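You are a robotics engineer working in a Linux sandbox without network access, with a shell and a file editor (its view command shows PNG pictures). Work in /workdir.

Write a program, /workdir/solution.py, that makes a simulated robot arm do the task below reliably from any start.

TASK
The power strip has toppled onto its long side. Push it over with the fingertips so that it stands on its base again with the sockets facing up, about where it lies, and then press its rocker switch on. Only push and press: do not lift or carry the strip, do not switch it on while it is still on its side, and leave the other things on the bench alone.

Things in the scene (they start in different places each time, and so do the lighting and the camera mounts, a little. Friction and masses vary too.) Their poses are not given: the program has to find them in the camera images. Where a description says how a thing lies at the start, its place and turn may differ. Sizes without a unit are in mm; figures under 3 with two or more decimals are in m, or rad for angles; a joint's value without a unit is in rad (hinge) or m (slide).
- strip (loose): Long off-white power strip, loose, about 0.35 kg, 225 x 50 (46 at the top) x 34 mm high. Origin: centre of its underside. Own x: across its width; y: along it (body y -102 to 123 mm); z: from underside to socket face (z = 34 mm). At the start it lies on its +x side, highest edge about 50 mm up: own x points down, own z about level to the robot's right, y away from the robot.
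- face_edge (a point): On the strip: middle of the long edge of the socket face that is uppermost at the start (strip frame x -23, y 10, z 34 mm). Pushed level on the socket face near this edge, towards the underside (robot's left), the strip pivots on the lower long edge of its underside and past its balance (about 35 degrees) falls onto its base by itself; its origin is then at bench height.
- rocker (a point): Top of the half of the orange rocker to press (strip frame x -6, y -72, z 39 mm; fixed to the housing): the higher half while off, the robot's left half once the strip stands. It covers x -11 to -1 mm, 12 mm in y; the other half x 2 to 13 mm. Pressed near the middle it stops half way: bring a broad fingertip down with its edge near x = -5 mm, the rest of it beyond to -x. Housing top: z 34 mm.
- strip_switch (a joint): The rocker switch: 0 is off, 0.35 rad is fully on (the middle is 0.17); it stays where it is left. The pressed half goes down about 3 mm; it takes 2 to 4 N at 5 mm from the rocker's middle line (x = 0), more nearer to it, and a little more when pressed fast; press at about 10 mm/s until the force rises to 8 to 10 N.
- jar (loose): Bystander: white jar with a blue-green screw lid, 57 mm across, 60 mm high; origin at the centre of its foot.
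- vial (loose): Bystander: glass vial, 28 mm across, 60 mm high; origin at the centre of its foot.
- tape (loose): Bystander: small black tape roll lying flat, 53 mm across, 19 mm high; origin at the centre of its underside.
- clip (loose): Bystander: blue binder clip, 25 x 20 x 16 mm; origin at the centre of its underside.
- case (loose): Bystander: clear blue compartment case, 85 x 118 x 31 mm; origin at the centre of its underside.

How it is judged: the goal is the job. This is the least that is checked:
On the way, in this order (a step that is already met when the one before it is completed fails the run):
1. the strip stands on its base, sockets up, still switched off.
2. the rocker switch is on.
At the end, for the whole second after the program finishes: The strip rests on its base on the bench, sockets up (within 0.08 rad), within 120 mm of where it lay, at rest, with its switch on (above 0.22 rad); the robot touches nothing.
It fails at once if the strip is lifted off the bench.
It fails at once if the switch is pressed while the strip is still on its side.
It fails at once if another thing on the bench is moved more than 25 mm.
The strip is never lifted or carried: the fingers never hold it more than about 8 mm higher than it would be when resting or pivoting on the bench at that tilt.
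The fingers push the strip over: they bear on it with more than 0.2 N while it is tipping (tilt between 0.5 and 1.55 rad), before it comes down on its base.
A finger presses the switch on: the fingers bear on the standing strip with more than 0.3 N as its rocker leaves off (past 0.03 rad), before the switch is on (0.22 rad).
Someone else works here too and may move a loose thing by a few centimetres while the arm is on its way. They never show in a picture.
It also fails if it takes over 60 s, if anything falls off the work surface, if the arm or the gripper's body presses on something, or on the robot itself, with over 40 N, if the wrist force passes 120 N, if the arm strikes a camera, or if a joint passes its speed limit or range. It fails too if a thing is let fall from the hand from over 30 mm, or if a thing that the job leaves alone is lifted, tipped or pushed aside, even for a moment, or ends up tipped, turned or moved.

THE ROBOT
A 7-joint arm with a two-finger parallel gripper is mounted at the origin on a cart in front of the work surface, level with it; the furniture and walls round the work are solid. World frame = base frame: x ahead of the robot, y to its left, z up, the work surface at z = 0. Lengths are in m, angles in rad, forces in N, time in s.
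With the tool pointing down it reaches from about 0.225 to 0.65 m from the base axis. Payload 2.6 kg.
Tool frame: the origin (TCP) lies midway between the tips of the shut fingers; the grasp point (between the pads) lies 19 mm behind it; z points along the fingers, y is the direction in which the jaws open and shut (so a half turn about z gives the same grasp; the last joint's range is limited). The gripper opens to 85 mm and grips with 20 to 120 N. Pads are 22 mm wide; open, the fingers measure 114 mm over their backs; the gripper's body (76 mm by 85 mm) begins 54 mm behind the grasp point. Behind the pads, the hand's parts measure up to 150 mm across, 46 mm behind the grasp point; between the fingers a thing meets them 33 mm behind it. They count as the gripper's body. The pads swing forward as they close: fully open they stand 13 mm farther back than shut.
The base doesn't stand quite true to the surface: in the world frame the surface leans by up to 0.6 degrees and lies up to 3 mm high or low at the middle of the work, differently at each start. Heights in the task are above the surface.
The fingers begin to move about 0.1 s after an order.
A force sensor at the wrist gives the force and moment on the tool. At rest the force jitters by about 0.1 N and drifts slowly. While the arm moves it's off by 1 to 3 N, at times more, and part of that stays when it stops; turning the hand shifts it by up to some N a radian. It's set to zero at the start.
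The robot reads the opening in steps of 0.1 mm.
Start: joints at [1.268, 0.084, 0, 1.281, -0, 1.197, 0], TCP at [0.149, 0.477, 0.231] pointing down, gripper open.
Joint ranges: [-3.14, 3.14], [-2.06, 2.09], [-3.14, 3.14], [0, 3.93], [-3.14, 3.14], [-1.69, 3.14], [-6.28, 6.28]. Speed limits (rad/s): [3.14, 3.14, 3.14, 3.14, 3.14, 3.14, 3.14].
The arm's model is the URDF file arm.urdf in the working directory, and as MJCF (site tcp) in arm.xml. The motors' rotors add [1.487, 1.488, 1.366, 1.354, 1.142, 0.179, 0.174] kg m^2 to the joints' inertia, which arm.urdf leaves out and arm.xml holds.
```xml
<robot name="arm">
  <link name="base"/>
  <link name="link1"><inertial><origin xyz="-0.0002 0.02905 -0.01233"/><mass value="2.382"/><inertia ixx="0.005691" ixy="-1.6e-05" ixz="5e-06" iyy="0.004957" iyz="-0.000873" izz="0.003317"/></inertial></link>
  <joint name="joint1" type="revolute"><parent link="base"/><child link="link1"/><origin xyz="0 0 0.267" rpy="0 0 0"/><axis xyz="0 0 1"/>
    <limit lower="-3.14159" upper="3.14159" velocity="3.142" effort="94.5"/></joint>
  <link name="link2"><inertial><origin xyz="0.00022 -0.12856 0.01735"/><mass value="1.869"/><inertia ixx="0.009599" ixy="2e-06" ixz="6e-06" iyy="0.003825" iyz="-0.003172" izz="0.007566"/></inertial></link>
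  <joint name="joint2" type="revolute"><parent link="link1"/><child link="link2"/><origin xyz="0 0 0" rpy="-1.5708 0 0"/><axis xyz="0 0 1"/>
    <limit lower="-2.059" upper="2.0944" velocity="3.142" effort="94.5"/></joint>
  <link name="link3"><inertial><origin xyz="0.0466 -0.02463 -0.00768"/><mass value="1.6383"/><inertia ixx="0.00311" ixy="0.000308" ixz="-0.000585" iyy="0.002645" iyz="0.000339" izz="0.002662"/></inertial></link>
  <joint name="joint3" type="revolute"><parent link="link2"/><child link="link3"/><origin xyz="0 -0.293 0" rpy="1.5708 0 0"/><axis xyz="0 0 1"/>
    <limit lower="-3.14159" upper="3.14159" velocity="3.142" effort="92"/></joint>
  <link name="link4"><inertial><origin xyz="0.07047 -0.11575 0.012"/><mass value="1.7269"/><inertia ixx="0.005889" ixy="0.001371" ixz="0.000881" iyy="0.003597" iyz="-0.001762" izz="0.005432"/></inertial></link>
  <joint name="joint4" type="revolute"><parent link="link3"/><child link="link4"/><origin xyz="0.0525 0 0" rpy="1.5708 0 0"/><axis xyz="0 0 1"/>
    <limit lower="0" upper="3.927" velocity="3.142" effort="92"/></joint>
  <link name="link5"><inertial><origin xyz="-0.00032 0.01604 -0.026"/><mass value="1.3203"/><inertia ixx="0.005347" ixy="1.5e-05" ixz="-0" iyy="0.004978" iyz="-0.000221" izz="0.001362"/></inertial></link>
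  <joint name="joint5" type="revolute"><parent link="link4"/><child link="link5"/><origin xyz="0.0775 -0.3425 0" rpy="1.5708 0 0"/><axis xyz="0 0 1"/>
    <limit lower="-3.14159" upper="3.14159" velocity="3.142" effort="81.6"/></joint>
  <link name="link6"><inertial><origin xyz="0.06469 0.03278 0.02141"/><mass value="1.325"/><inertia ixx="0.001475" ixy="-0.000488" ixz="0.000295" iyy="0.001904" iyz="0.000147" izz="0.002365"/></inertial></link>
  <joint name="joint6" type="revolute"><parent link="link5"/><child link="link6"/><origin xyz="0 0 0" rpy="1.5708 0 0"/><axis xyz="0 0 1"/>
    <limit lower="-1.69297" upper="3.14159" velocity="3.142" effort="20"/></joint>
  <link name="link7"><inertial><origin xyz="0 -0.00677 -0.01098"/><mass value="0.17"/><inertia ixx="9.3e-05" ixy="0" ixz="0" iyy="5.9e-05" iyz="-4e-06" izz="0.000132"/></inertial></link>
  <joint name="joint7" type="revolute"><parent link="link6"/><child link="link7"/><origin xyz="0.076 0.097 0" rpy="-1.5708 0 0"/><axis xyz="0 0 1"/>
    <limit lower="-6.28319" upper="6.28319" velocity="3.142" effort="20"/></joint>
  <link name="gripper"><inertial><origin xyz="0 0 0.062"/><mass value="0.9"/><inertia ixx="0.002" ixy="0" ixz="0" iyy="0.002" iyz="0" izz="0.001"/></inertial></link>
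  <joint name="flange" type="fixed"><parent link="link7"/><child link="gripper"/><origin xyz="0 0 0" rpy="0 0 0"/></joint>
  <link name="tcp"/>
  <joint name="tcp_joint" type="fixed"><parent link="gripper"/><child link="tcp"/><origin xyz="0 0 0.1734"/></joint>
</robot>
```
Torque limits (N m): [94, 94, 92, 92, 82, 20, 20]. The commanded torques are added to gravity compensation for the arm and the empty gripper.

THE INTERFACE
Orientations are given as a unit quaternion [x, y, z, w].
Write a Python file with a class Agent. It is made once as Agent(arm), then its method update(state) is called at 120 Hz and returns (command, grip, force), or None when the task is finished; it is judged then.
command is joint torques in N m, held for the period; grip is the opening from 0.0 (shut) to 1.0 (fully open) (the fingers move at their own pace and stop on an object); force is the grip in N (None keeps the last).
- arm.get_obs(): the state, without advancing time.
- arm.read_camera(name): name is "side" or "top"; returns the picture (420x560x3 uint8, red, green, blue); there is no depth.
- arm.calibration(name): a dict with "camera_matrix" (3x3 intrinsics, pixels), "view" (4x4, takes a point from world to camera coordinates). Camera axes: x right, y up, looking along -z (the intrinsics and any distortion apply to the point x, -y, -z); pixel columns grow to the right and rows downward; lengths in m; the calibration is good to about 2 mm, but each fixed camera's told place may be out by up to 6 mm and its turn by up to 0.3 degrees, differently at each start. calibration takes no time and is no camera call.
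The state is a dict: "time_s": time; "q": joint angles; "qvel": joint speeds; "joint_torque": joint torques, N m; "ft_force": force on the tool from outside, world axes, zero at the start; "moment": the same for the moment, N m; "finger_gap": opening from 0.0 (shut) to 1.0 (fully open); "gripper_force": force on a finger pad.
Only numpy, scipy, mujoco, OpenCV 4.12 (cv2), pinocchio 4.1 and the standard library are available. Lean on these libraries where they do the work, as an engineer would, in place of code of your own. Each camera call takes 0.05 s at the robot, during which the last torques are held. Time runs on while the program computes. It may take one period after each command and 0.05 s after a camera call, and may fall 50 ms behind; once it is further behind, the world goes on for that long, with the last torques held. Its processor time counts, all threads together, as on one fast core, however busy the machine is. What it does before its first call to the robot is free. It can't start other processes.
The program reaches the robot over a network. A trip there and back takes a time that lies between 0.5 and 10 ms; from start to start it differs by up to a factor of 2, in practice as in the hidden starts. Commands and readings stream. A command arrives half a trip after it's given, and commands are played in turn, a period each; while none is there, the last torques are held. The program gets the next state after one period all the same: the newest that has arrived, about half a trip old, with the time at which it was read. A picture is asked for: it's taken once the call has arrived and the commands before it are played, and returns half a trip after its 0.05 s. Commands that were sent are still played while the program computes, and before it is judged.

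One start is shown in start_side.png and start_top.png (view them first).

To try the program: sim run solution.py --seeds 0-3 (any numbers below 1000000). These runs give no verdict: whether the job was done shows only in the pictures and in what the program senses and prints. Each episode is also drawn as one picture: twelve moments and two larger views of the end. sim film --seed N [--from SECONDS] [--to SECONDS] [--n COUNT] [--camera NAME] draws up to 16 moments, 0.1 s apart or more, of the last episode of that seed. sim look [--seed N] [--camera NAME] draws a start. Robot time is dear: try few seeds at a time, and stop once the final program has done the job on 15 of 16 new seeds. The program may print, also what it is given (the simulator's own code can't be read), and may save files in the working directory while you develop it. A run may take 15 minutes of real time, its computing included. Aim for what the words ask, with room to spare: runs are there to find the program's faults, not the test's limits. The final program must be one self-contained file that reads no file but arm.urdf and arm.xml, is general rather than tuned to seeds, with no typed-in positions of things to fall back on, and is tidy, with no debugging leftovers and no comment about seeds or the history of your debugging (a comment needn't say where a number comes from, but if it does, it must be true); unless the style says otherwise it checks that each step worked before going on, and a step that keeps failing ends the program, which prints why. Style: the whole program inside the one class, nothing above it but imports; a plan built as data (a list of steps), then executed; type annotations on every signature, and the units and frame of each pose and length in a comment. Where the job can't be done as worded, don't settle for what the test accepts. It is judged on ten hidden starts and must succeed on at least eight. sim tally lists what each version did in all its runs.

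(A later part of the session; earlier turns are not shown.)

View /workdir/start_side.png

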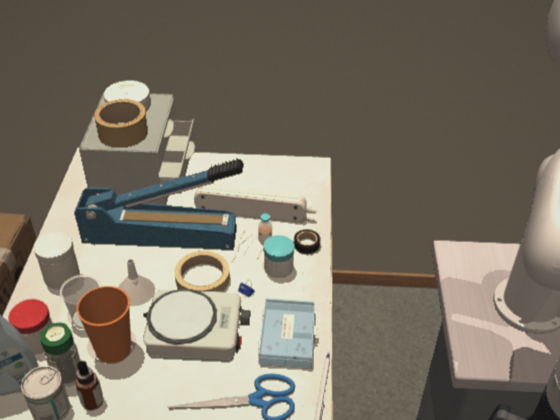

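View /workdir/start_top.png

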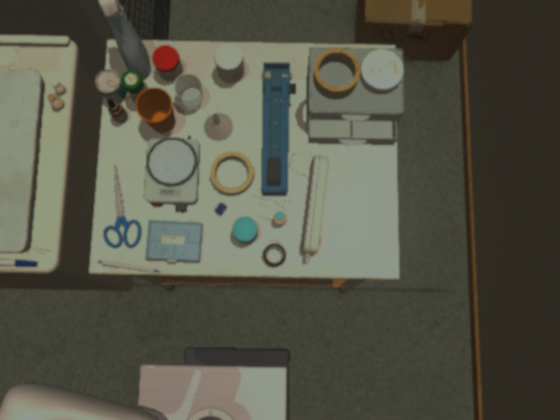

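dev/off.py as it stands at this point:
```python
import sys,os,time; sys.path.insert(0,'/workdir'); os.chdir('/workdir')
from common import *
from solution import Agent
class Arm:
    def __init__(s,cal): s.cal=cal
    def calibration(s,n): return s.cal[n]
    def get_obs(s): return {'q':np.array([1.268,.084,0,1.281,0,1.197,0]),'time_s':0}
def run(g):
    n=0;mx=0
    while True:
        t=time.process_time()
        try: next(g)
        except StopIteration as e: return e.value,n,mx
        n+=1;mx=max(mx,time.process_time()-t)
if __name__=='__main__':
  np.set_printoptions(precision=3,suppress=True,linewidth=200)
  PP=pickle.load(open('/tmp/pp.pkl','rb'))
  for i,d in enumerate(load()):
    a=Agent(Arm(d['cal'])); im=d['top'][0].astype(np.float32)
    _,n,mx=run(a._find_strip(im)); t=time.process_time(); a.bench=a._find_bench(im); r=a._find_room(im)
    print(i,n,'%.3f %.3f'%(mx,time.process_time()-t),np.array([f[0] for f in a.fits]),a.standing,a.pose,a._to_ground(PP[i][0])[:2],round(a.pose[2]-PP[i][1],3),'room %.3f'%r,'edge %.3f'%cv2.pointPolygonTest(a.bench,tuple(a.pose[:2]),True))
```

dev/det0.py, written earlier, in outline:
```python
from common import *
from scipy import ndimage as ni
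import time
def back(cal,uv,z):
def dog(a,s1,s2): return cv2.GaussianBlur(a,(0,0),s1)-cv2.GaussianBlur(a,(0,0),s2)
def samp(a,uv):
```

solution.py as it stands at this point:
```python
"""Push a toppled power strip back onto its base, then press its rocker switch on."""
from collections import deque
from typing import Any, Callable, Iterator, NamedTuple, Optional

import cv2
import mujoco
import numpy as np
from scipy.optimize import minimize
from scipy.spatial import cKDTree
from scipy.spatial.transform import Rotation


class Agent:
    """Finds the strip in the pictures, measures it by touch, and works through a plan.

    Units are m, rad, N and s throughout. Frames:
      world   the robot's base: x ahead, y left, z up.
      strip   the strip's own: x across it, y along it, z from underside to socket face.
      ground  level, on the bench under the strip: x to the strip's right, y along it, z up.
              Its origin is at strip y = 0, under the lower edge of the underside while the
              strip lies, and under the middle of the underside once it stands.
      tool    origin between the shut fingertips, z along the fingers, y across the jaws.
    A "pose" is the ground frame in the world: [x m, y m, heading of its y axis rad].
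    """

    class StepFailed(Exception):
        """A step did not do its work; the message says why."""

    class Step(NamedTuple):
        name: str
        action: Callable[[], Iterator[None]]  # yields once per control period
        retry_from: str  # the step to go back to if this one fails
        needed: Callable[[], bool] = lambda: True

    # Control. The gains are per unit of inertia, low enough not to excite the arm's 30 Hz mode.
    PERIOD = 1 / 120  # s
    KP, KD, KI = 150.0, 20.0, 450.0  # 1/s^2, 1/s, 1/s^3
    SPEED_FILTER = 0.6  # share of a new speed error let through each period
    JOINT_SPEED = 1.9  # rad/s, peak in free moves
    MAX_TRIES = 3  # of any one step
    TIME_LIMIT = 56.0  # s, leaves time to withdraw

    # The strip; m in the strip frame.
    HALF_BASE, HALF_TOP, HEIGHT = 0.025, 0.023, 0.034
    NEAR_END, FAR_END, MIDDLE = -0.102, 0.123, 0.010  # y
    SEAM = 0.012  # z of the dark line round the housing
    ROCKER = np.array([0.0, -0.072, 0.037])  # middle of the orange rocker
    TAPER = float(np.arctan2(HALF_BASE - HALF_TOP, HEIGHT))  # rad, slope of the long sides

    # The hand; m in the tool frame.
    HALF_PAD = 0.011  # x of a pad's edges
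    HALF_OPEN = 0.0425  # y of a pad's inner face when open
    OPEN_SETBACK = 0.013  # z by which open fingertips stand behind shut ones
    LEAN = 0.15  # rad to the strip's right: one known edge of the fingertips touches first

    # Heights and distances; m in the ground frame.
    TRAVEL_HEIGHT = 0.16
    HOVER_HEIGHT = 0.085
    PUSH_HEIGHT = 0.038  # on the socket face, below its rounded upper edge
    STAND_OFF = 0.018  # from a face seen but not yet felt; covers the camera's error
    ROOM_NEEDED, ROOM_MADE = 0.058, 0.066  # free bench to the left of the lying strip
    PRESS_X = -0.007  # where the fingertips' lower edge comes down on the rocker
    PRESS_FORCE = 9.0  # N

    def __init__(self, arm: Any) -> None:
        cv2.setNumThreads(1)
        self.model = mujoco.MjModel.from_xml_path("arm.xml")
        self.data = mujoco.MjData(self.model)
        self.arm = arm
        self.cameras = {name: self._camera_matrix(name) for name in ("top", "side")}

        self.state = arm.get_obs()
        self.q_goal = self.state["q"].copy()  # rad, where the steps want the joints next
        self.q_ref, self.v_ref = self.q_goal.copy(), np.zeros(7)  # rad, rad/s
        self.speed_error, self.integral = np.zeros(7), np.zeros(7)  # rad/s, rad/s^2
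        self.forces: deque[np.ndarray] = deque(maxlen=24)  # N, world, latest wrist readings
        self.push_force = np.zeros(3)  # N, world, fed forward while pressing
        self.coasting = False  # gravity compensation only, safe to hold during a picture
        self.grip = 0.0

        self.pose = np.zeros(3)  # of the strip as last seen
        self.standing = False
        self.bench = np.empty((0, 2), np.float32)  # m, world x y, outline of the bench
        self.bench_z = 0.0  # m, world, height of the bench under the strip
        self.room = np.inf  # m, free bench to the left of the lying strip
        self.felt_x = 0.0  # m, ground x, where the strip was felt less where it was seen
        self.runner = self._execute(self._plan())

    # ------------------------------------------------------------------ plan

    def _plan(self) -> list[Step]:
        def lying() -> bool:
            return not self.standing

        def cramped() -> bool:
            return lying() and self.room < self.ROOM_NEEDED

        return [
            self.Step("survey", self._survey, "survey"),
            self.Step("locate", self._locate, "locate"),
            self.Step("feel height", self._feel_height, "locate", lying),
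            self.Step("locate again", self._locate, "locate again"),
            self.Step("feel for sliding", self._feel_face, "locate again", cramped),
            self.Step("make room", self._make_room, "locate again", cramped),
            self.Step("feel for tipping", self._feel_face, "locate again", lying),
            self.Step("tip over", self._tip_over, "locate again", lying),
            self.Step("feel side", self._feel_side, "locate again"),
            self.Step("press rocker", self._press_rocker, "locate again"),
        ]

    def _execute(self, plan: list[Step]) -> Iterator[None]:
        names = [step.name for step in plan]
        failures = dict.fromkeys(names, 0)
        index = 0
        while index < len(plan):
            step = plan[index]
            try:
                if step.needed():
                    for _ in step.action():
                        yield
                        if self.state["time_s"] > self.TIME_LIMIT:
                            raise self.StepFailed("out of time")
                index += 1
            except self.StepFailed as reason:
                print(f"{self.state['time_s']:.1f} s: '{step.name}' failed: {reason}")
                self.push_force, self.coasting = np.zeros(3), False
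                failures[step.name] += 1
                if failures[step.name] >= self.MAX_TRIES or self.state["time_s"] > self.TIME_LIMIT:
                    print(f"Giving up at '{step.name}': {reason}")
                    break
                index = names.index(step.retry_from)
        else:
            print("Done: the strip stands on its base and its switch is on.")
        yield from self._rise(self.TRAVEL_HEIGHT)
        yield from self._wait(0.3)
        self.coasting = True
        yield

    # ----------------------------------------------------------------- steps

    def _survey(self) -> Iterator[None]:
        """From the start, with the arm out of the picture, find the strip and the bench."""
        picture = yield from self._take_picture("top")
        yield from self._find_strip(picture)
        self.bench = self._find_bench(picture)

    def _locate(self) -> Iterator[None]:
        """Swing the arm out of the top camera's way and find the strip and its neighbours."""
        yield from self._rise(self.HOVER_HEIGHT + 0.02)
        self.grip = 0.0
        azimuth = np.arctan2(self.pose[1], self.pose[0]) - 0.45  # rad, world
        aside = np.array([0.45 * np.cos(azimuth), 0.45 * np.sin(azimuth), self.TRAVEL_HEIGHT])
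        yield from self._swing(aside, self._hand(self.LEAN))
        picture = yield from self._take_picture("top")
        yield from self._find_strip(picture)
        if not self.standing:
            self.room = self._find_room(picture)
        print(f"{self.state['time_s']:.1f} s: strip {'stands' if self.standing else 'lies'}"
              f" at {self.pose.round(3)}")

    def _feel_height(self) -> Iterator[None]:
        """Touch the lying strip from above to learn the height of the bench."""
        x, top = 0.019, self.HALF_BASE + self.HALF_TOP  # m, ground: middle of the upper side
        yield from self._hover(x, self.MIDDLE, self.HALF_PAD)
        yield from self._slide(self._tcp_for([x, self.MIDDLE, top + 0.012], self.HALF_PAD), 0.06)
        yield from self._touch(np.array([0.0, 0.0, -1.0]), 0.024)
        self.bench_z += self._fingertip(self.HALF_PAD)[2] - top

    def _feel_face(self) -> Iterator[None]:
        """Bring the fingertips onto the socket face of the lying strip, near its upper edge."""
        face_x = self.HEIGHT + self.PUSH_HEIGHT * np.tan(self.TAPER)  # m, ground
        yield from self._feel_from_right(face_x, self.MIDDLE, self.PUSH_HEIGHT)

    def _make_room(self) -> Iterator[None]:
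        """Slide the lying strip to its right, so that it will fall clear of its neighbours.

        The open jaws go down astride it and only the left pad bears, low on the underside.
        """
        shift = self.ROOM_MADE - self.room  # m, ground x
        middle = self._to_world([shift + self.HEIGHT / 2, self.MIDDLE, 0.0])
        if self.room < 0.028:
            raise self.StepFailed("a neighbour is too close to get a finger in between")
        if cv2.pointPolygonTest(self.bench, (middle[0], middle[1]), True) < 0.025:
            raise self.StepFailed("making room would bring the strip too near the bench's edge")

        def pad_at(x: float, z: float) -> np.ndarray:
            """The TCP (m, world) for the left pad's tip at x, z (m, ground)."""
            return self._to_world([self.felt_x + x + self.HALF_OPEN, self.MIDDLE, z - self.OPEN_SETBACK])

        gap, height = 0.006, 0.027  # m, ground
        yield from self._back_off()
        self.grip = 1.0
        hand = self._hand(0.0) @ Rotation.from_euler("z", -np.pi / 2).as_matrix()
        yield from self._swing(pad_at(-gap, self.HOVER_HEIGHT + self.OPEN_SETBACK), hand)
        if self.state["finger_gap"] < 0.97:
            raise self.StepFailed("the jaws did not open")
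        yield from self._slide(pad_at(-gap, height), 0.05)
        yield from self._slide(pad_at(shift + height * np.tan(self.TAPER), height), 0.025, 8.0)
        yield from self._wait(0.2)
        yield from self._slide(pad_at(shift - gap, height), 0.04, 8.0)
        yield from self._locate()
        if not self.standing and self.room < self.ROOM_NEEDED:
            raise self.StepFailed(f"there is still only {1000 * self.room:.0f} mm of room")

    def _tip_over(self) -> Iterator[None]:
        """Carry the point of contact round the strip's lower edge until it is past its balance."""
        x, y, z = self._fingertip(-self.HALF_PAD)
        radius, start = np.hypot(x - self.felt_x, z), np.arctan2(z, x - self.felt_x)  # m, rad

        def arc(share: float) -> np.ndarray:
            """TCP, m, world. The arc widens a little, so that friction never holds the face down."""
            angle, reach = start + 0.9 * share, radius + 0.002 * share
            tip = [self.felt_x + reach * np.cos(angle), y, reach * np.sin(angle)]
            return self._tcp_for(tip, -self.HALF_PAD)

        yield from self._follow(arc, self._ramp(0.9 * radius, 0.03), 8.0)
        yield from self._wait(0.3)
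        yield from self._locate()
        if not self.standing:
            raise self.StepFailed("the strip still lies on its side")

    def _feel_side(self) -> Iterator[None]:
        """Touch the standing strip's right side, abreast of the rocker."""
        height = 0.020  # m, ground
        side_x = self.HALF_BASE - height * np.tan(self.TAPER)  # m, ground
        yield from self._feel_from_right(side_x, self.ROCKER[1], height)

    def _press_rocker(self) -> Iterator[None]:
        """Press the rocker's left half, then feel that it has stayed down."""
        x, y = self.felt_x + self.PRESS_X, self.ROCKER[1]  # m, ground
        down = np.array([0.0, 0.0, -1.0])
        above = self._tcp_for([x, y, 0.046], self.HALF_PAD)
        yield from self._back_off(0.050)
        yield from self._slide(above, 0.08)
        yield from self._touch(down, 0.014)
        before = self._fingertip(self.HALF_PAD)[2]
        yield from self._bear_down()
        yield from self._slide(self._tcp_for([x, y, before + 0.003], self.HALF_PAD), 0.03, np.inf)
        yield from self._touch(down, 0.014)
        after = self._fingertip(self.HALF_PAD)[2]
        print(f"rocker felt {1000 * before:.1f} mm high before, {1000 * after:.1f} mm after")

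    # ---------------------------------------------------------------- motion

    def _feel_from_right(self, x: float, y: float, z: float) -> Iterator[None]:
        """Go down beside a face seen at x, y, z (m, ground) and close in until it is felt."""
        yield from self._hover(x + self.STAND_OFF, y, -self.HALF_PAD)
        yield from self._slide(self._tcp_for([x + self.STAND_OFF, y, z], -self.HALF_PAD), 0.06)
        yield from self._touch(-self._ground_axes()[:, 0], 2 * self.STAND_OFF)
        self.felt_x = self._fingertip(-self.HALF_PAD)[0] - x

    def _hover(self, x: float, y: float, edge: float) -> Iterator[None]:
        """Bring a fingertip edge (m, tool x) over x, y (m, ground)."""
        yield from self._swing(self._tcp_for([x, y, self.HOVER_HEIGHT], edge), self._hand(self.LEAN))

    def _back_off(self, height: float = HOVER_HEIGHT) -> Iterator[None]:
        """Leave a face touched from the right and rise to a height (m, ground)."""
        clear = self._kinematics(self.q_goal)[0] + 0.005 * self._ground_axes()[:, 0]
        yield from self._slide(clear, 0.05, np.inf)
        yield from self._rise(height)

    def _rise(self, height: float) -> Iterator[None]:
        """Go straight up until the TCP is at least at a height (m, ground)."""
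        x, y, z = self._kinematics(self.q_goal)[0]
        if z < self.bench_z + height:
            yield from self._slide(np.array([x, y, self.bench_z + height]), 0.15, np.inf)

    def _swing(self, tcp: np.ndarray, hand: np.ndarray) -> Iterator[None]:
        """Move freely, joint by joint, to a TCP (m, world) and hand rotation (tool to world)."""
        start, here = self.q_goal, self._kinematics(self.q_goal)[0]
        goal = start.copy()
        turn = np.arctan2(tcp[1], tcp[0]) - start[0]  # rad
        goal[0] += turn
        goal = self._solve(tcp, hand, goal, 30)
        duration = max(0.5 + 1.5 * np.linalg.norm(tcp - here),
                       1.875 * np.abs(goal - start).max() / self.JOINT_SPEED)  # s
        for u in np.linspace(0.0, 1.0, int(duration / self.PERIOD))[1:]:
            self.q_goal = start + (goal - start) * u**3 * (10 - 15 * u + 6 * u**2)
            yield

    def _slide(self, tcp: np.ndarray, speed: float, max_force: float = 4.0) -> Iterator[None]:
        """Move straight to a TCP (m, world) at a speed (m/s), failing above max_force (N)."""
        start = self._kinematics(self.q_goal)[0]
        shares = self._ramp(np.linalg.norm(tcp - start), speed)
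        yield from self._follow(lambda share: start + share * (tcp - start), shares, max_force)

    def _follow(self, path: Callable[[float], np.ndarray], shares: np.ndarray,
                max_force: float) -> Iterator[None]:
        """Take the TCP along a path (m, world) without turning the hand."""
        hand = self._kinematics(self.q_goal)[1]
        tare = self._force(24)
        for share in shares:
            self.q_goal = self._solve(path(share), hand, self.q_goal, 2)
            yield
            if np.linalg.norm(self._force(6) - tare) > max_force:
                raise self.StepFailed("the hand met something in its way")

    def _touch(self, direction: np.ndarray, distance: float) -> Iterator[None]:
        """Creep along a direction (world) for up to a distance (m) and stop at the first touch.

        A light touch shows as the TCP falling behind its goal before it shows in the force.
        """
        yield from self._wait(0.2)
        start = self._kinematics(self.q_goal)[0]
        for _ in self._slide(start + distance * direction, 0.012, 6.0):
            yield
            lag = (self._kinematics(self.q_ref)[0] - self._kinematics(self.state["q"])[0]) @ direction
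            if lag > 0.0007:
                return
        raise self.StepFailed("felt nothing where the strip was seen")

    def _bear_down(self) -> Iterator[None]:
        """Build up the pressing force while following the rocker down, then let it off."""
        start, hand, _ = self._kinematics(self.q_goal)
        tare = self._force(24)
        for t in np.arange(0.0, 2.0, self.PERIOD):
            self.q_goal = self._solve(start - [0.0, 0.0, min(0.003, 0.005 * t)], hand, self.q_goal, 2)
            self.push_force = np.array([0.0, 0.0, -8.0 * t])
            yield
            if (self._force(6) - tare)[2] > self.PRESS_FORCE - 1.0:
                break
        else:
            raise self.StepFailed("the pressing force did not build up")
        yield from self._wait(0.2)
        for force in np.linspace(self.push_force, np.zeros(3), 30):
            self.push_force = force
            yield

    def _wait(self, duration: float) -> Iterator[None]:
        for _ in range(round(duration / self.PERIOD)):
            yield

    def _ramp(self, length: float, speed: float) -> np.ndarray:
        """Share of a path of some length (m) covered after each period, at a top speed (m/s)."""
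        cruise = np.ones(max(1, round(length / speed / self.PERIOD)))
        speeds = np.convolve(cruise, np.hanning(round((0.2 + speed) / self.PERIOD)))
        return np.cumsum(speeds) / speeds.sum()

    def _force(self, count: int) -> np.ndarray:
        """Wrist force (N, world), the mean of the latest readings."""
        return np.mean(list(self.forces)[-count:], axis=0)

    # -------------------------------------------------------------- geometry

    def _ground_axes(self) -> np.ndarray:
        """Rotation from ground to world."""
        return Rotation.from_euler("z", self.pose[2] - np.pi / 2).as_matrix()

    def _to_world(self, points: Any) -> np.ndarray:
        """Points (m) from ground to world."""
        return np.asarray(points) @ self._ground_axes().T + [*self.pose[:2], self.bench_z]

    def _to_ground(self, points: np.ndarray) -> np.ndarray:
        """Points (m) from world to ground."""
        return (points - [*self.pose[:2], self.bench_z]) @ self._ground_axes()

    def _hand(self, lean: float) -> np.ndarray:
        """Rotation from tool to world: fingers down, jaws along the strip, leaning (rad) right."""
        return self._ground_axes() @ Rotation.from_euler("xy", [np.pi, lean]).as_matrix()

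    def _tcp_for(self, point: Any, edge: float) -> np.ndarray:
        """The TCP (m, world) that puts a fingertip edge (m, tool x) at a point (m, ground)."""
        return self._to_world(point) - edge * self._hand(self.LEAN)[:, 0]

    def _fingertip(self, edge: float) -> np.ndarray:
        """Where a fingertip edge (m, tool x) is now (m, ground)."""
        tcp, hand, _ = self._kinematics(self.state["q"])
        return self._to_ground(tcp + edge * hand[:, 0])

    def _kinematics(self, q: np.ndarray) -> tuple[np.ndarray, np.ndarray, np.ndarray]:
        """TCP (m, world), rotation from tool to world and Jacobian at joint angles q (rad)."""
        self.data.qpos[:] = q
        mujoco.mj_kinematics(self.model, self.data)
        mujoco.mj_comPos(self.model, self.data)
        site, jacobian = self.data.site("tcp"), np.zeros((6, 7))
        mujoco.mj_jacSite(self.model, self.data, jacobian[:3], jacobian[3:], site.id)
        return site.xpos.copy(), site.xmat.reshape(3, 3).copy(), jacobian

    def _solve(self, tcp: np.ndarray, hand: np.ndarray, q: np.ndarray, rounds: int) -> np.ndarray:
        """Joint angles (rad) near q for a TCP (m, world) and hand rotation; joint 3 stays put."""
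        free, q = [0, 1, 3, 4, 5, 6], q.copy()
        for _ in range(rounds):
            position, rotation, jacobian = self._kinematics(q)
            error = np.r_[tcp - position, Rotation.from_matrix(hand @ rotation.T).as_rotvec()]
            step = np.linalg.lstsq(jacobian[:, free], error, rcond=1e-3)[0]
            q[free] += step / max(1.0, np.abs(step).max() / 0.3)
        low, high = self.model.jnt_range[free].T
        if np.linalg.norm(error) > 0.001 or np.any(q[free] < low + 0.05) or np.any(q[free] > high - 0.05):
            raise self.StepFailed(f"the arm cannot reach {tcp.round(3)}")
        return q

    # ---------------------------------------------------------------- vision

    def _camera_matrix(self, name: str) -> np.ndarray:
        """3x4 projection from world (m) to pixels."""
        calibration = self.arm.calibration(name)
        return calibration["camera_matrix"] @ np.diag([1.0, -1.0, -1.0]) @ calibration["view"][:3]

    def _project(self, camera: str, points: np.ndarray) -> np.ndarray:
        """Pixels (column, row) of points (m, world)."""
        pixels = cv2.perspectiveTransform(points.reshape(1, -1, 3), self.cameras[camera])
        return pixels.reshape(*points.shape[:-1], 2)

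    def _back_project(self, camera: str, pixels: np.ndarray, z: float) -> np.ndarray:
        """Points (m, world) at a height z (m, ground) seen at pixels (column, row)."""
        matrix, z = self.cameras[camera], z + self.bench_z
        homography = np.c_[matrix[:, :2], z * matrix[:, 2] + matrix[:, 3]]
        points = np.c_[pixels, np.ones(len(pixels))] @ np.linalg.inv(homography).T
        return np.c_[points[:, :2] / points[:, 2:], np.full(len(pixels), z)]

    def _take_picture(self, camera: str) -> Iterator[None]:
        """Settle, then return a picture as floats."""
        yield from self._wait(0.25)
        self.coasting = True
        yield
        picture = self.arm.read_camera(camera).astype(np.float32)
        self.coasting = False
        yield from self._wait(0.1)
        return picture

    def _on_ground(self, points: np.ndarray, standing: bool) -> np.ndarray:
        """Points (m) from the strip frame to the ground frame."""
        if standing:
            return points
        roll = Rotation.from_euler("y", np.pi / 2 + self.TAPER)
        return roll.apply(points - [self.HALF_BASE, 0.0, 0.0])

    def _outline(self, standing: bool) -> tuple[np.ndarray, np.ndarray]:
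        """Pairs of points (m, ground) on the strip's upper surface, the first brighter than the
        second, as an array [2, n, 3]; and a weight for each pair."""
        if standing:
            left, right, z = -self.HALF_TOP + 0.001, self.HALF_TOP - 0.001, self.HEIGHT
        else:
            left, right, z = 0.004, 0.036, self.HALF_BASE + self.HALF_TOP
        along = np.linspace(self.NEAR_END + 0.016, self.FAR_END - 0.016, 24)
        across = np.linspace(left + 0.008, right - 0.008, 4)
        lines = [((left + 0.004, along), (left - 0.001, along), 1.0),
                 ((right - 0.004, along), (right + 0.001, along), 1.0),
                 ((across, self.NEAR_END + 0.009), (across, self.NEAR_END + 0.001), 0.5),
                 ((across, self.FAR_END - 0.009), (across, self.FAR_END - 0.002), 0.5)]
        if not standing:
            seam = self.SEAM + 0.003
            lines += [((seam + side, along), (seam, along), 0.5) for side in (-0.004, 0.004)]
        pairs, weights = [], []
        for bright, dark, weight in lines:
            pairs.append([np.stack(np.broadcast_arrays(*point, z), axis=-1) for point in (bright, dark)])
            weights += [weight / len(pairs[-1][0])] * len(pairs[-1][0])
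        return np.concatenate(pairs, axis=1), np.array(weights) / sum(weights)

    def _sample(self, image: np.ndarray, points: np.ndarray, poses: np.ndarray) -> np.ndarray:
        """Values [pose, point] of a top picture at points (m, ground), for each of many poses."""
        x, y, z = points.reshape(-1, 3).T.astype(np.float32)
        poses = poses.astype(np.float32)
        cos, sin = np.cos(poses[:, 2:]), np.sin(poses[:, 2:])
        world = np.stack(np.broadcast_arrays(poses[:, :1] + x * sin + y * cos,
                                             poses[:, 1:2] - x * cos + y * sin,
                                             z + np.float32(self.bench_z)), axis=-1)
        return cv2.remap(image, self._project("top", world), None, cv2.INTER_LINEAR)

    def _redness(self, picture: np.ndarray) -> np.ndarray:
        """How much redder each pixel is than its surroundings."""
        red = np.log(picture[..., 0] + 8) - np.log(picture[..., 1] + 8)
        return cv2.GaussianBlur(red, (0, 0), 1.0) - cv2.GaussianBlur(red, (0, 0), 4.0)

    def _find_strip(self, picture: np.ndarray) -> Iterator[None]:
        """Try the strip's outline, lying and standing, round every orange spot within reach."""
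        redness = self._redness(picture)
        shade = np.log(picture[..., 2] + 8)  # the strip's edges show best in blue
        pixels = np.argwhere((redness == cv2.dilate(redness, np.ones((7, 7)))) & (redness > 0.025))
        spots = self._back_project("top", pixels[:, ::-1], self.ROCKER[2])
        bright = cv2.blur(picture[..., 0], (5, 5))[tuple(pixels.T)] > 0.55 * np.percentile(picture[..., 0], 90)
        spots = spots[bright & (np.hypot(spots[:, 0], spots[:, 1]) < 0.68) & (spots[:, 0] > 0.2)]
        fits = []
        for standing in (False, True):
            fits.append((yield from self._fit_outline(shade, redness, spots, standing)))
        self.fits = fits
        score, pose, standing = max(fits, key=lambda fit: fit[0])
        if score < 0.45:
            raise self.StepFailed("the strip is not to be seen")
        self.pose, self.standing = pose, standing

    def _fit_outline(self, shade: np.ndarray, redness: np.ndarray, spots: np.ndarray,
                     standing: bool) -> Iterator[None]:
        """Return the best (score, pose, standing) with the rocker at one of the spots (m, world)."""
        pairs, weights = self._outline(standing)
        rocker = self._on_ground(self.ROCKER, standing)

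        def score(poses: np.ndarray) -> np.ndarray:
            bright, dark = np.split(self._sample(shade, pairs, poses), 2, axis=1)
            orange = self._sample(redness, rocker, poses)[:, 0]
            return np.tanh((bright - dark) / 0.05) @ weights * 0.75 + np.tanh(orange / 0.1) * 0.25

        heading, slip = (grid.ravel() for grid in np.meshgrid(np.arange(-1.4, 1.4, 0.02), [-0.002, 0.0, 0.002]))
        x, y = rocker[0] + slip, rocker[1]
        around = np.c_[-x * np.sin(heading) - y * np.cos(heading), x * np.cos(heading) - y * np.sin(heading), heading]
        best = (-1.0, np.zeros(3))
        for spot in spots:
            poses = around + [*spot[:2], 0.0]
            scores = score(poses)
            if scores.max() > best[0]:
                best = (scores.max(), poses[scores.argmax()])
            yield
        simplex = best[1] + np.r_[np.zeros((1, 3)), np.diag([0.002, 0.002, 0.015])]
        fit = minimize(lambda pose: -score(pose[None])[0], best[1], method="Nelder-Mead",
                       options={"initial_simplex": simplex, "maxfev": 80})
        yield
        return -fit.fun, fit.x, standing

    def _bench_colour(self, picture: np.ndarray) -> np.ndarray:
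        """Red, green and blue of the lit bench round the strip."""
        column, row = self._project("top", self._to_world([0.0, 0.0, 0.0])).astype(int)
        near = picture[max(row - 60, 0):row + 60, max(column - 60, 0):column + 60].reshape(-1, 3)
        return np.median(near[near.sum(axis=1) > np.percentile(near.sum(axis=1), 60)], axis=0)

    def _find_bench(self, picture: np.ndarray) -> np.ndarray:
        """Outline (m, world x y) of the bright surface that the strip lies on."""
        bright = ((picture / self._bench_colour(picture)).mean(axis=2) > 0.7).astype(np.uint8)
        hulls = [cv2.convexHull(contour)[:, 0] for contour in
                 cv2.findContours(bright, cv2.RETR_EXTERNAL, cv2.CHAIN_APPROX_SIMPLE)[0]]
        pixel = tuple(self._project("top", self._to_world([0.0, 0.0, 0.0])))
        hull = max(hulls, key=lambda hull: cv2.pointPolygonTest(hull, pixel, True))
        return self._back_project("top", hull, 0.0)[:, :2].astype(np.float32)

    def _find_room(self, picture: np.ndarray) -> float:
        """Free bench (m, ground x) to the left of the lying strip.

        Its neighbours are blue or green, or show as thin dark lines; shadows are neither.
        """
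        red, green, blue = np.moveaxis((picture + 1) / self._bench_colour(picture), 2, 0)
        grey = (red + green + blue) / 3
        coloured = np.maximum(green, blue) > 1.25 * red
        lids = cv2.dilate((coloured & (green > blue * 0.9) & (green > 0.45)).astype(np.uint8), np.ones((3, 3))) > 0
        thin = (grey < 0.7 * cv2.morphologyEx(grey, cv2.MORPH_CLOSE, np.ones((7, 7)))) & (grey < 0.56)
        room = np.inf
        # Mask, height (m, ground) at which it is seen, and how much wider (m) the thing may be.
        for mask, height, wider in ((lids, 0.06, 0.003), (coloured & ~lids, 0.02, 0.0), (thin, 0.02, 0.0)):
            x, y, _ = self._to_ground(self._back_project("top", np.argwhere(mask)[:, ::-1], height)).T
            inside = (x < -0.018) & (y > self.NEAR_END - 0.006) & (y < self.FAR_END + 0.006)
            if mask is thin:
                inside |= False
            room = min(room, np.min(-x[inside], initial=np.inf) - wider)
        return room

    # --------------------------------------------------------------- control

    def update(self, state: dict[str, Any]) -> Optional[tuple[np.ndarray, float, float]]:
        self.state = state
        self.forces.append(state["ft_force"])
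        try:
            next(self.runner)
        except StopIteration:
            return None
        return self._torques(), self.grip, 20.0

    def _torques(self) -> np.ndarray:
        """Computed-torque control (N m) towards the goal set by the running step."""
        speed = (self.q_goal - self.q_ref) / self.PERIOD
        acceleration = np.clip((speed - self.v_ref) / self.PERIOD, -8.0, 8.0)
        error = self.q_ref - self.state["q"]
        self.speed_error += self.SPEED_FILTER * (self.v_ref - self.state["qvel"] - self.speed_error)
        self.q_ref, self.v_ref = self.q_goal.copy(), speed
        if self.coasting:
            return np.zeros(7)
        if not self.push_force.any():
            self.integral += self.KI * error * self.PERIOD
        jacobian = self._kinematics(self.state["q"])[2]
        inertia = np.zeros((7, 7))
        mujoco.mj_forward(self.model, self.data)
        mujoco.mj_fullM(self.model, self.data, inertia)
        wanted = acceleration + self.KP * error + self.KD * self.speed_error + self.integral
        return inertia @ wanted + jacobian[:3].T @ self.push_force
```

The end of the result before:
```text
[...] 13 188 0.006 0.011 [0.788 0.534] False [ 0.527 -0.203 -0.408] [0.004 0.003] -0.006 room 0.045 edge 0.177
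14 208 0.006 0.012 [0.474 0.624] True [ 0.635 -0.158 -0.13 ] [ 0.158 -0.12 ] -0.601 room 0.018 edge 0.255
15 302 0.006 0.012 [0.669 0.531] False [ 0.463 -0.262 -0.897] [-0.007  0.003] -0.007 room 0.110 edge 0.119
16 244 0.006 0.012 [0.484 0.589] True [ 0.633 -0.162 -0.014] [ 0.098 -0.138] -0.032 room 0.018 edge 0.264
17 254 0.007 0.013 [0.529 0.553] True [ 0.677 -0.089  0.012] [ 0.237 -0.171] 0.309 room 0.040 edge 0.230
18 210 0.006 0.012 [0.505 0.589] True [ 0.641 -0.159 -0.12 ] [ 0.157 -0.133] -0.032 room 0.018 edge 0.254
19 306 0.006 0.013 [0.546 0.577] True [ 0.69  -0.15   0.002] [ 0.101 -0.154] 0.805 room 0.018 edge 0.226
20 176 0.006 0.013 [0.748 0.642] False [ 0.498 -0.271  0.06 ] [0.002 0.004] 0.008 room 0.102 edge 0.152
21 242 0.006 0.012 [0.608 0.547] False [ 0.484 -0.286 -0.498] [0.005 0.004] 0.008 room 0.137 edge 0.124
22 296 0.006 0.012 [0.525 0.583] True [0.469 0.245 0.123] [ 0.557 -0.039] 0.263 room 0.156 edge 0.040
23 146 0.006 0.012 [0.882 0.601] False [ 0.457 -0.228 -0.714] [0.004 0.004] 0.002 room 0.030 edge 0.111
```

```bash
cd /workdir/dev; cat > t3.py <<'E'
from off import *
from det0 import samp
PP=pickle.load(open('/tmp/pp.pkl','rb'));D=load()
A=[];B=[];np.set_printoptions(precision=3,suppress=True,linewidth=200)
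for d,(org,y) in zip(D,PP):
    a=np.array([np.cos(y),np.sin(y),0]);n=np.array([np.sin(y),-np.cos(y),0])
    org=org-.003*n
    s=np.arange(-.13,.15,.001);t=np.arange(-.02,.06,.001)
    Q=org+s[:,None,None]*a+t[None,:,None]*n+[0,0,.048]
    v=cv2.remap(np.log(d['top'][0].astype(np.float32)+8),proj(d['cal']['top'],Q).astype(np.float32),None,cv2.INTER_LINEAR)
    p=v[80:220].mean(0); A.append(p-p[46]); p=v[:,42:51].mean(1); B.append(p-p[140])
    ag=Agent(Arm(d['cal'])); r=ag._redness(d['top'][0].astype(np.float32))
    w=cv2.remap(r,proj(d['cal']['top'],Q).astype(np.float32),None,cv2.INTER_LINEAR)[45:75,50:70]; i,j=np.unravel_index(w.argmax(),w.shape); print(round(w.max(),3),(i-85,j+30),end='; ')
A=np.clip(np.array(A),-.3,.2);B=np.clip(np.array(B),-.3,.2)
plot(t*200,[('R (x5mm)',A[...,0].T),('G',A[...,1].T),('B',A[...,2].T)],'/tmp/a.png',H=330)
plot(s*100,[('R cm',B[...,0].T),('B',B[...,2].T)],'/tmp/b.png',H=330)
E
python t3.py
```

View /tmp/a.png

View /tmp/b.png

```text
0.126 (np.int64(-74), np.int64(35)); 0.248 (np.int64(-75), np.int64(35)); 0.268 (np.int64(-75), np.int64(36)); 0.171 (np.int64(-75), np.int64(36)); 0.154 (np.int64(-75), np.int64(37)); 0.128 (np.int64(-76), np.int64(36)); 0.098 (np.int64(-75), np.int64(35)); 0.185 (np.int64(-75), np.int64(37)); 0.095 (np.int64(-73), np.int64(35)); 0.145 (np.int64(-76), np.int64(35)); 0.136 (np.int64(-75), np.int64(35)); 0.203 (np.int64(-76), np.int64(36)); 0.083 (np.int64(-77), np.int64(35)); 0.182 (np.int64(-74), np.int64(36)); 0.05 (np.int64(-73), np.int64(34)); 0.167 (np.int64(-75), np.int64(48)); 0.125 (np.int64(-75), np.int64(34)); 0.126 (np.int64(-75), np.int64(35)); 0.116 (np.int64(-75), np.int64(35)); 0.206 (np.int64(-76), np.int64(48)); 0.105 (np.int64(-75), np.int64(37)); 0.163 (np.int64(-75), np.int64(36)); 0.12 (np.int64(-75), np.int64(35)); 0.275 (np.int64(-75), np.int64(37));
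```

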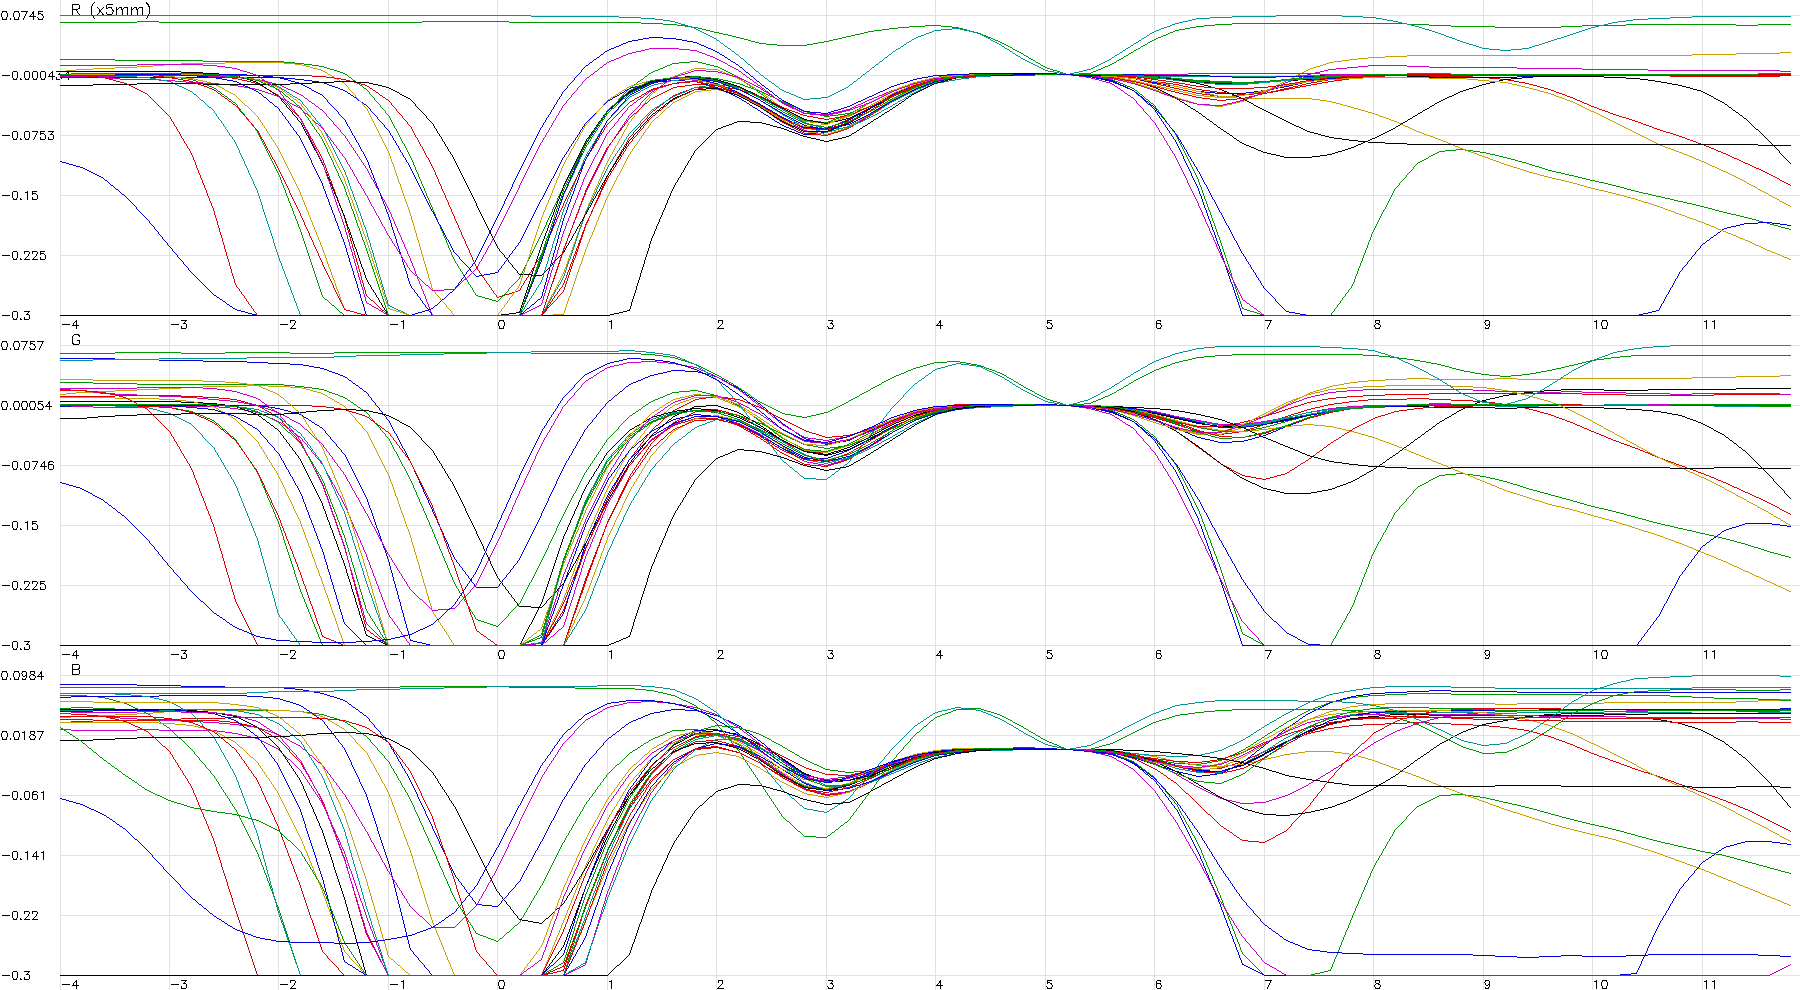

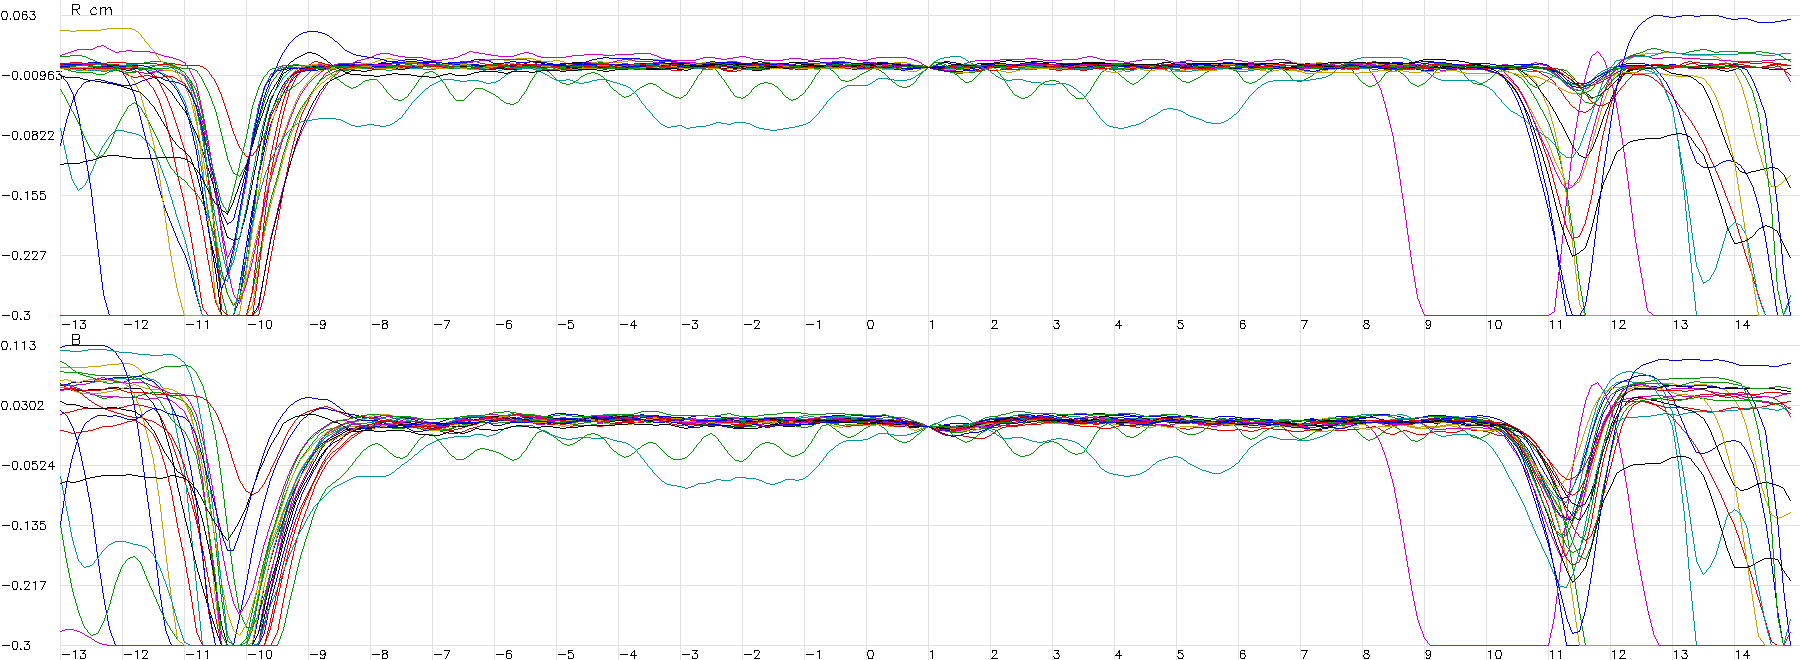

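```bash
cd /workdir; python - <<'E'
s=open('solution.py').read()
a=s.index("        if standing:\n            left, right"); b=s.index("        pairs, weights = [], []")
s=s[:a]+'''        if standing:
            left, right, z = -self.HALF_TOP, self.HALF_TOP, self.HEIGHT
        else:
            left, right, z = 0.003, 0.035, self.HALF_BASE + self.HALF_TOP
        along = np.linspace(self.NEAR_END + 0.018, self.FAR_END - 0.018, 24)
        across = np.linspace(left + 0.008, right - 0.008, 4)
        lines = [((left + 0.006, along), (left, along), 1.0),
                 ((right - 0.007, along), (right, along), 1.0),
                 ((across, self.NEAR_END + 0.014), (across, self.NEAR_END + 0.004), 0.5),
                 ((across, self.FAR_END - 0.015), (across, self.FAR_END - 0.005), 0.5)]
        if not standing:
            lines += [((self.SEAM + side, along), (self.SEAM, along), 1.0) for side in (-0.005, 0.006)]
'''+s[b:]
s=s.replace("    SEAM = 0.012  # z of the dark line round the housing\n","    SEAM = 0.016  # ground x of the dark line along the housing of the lying strip\n")
s=s.replace("shade = np.log(picture[..., 2] + 8)  # the strip's edges show best in blue","shade = np.log(picture[..., 1:].mean(axis=2) + 8)  # the strip's rims show least in red")
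s=s.replace('''            return np.tanh((bright - dark) / 0.05) @ weights * 0.75 + np.tanh(orange / 0.1) * 0.25
''','''            rough = np.tanh(np.abs(np.diff(bright[:, 24:48])) / 0.05).mean(axis=1)
            return 0.75 * np.tanh((bright - dark) / 0.025) @ weights + 0.25 * np.tanh(orange / 0.1) - 0.5 * rough
''')
s=s.replace("TRAVEL_HEIGHT = 0.16","TRAVEL_HEIGHT = 0.22").replace("            if mask is thin:\n                inside |= False\n","")
s=s.replace("redness > 0.025","redness > 0.03")
open('solution.py','w').write(s)
E
cat > dev/mk.py <<'E'
s=open('/workdir/solution.py').read()
s+='''

import pickle, hashlib
Base=Agent
class Spy:
    def __init__(s,arm,o): s.a=arm; s.o=o
    def get_obs(s): return s.a.get_obs()
    def calibration(s,n): return s.a.calibration(n)
    def read_camera(s,n):
        im=s.a.read_camera(n); s.o.pics.append((n,s.o.state['time_s'],im))
        if n=='top' and SIDE: s.o.pics.append(('side',s.o.state['time_s'],s.a.read_camera('side')))
        return im
SIDE=True
class Agent(Base):
    def __init__(s,arm):
        s.pics=[]; s.log=[]; Base.__init__(s,Spy(arm,s))
    def update(s,st):
        r=Base.update(s,st)
        p=s._kinematics(st['q'])[0]; pr=s._kinematics(s.q_ref)[0]; G=s._ground_axes()
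        s.log.append(np.r_[st['time_s'],s._to_ground(p),(pr-p)@G,st['ft_force']@G,st['moment']@G,st['q'],s.felt_x,s.bench_z,st['finger_gap']])
        if r is None:
            s.coasting=True; s.arm.read_camera('top')
            cal={n:s.arm.calibration(n) for n in('top','side')}
            h=hashlib.md5(cal['top']['view'].tobytes()).hexdigest()[:5]; print('log',h,'bench_z %.4f'%s.bench_z)
            pickle.dump((np.array(s.log),s.pics,cal),open('/workdir/data/r_%s.pkl'%h,'wb'))
        return r
'''
open('/workdir/dev/dbg.py','w').write(s)
E
cd dev; python off.py
```

```text
0 150 0.011 0.012 [0.844 0.572] False [ 0.489 -0.314 -0.357] [0.005 0.   ] 0.009 room 0.115 edge 0.093
1 138 0.009 0.013 [0.95  0.568] False [ 0.5   -0.322 -0.581] [0.005 0.001] -0.005 room 0.131 edge 0.094
2 184 0.010 0.012 [0.908 0.55 ] False [ 0.482 -0.321 -0.528] [0.003 0.001] -0.005 room 0.139 edge 0.091
3 146 0.009 0.012 [0.887 0.544] False [ 0.507 -0.225 -0.204] [0.005 0.001] 0.005 room 0.073 edge 0.161
4 276 0.010 0.012 [0.927 0.584] False [ 0.491 -0.186 -0.135] [0.004 0.002] 0.004 room 0.040 edge 0.146
5 242 0.009 0.012 [0.876 0.526] False [ 0.511 -0.311 -0.208] [0.004 0.002] 0.019 room 0.068 edge 0.104
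6 286 0.010 0.013 [0.846 0.573] False [ 0.493 -0.335 -0.113] [0.004 0.   ] 0.01 room 0.179 edge 0.083
7 254 0.009 0.013 [0.921 0.634] False [ 0.51  -0.221 -0.429] [ 0.005 -0.   ] 0.008 room 0.062 edge 0.162
8 298 0.009 0.013 [0.773 0.493] False [ 0.482 -0.25   0.388] [0.004 0.   ] 0.004 room 0.047 edge 0.137
9 250 0.010 0.012 [0.903 0.539] False [ 0.518 -0.246 -0.131] [0.005 0.002] -0.009 room 0.069 edge 0.165
10 182 0.010 0.012 [0.833 0.497] False [ 0.514 -0.324 -0.475] [0.004 0.   ] -0.004 room 0.118 edge 0.089
11 150 0.010 0.012 [0.781 0.557] False [ 0.509 -0.308 -0.228] [0.004 0.004] 0.017 room 0.068 edge 0.108
12 240 0.009 0.012 [0.751 0.521] False [ 0.506 -0.314  0.149] [0.004 0.002] 0.009 room 0.148 edge 0.097
13 186 0.009 0.012 [0.921 0.509] False [ 0.53  -0.205 -0.413] [ 0.004 -0.   ] -0.012 room 0.037 edge 0.180
14 204 0.009 0.012 [0.639 0.492] False [ 0.493 -0.296  0.476] [0.004 0.   ] 0.004 room 0.046 edge 0.112
15 274 0.009 0.012 [0.918 0.591] False [ 0.465 -0.264 -0.904] [-0.007  0.   ] -0.014 room 0.114 edge 0.121
16 238 0.010 0.012 [0.886 0.51 ] False [ 0.491 -0.254  0.012] [0.004 0.001] -0.005 room 0.031 edge 0.148
17 240 0.011 0.012 [0.829 0.515] False [ 0.507 -0.322 -0.29 ] [0.005 0.003] 0.007 room 0.093 edge 0.091
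18 206 0.009 0.012 [0.836 0.475] False [ 0.489 -0.294 -0.072] [0.004 0.002] 0.016 room 0.133 edge 0.113
19 290 0.009 0.012 [0.873 0.533] False [ 0.529 -0.255 -0.818] [-0.007  0.002] -0.015 room 0.049 edge 0.152
20 174 0.009 0.012 [0.82  0.564] False [ 0.501 -0.271  0.059] [0.003 0.002] 0.007 room 0.101 edge 0.153
21 228 0.009 0.011 [0.903 0.585] False [ 0.488 -0.288 -0.507] [ 0.004 -0.   ] -0.001 room 0.128 edge 0.122
22 282 0.009 0.011 [0.882 0.505] False [ 0.498 -0.308 -0.129] [0.004 0.002] 0.011 room 0.100 edge 0.109
23 144 0.010 0.012 [0.909 0.531] False [ 0.459 -0.229 -0.711] [0.005 0.002] 0.005 room 0.030 edge 0.112
```

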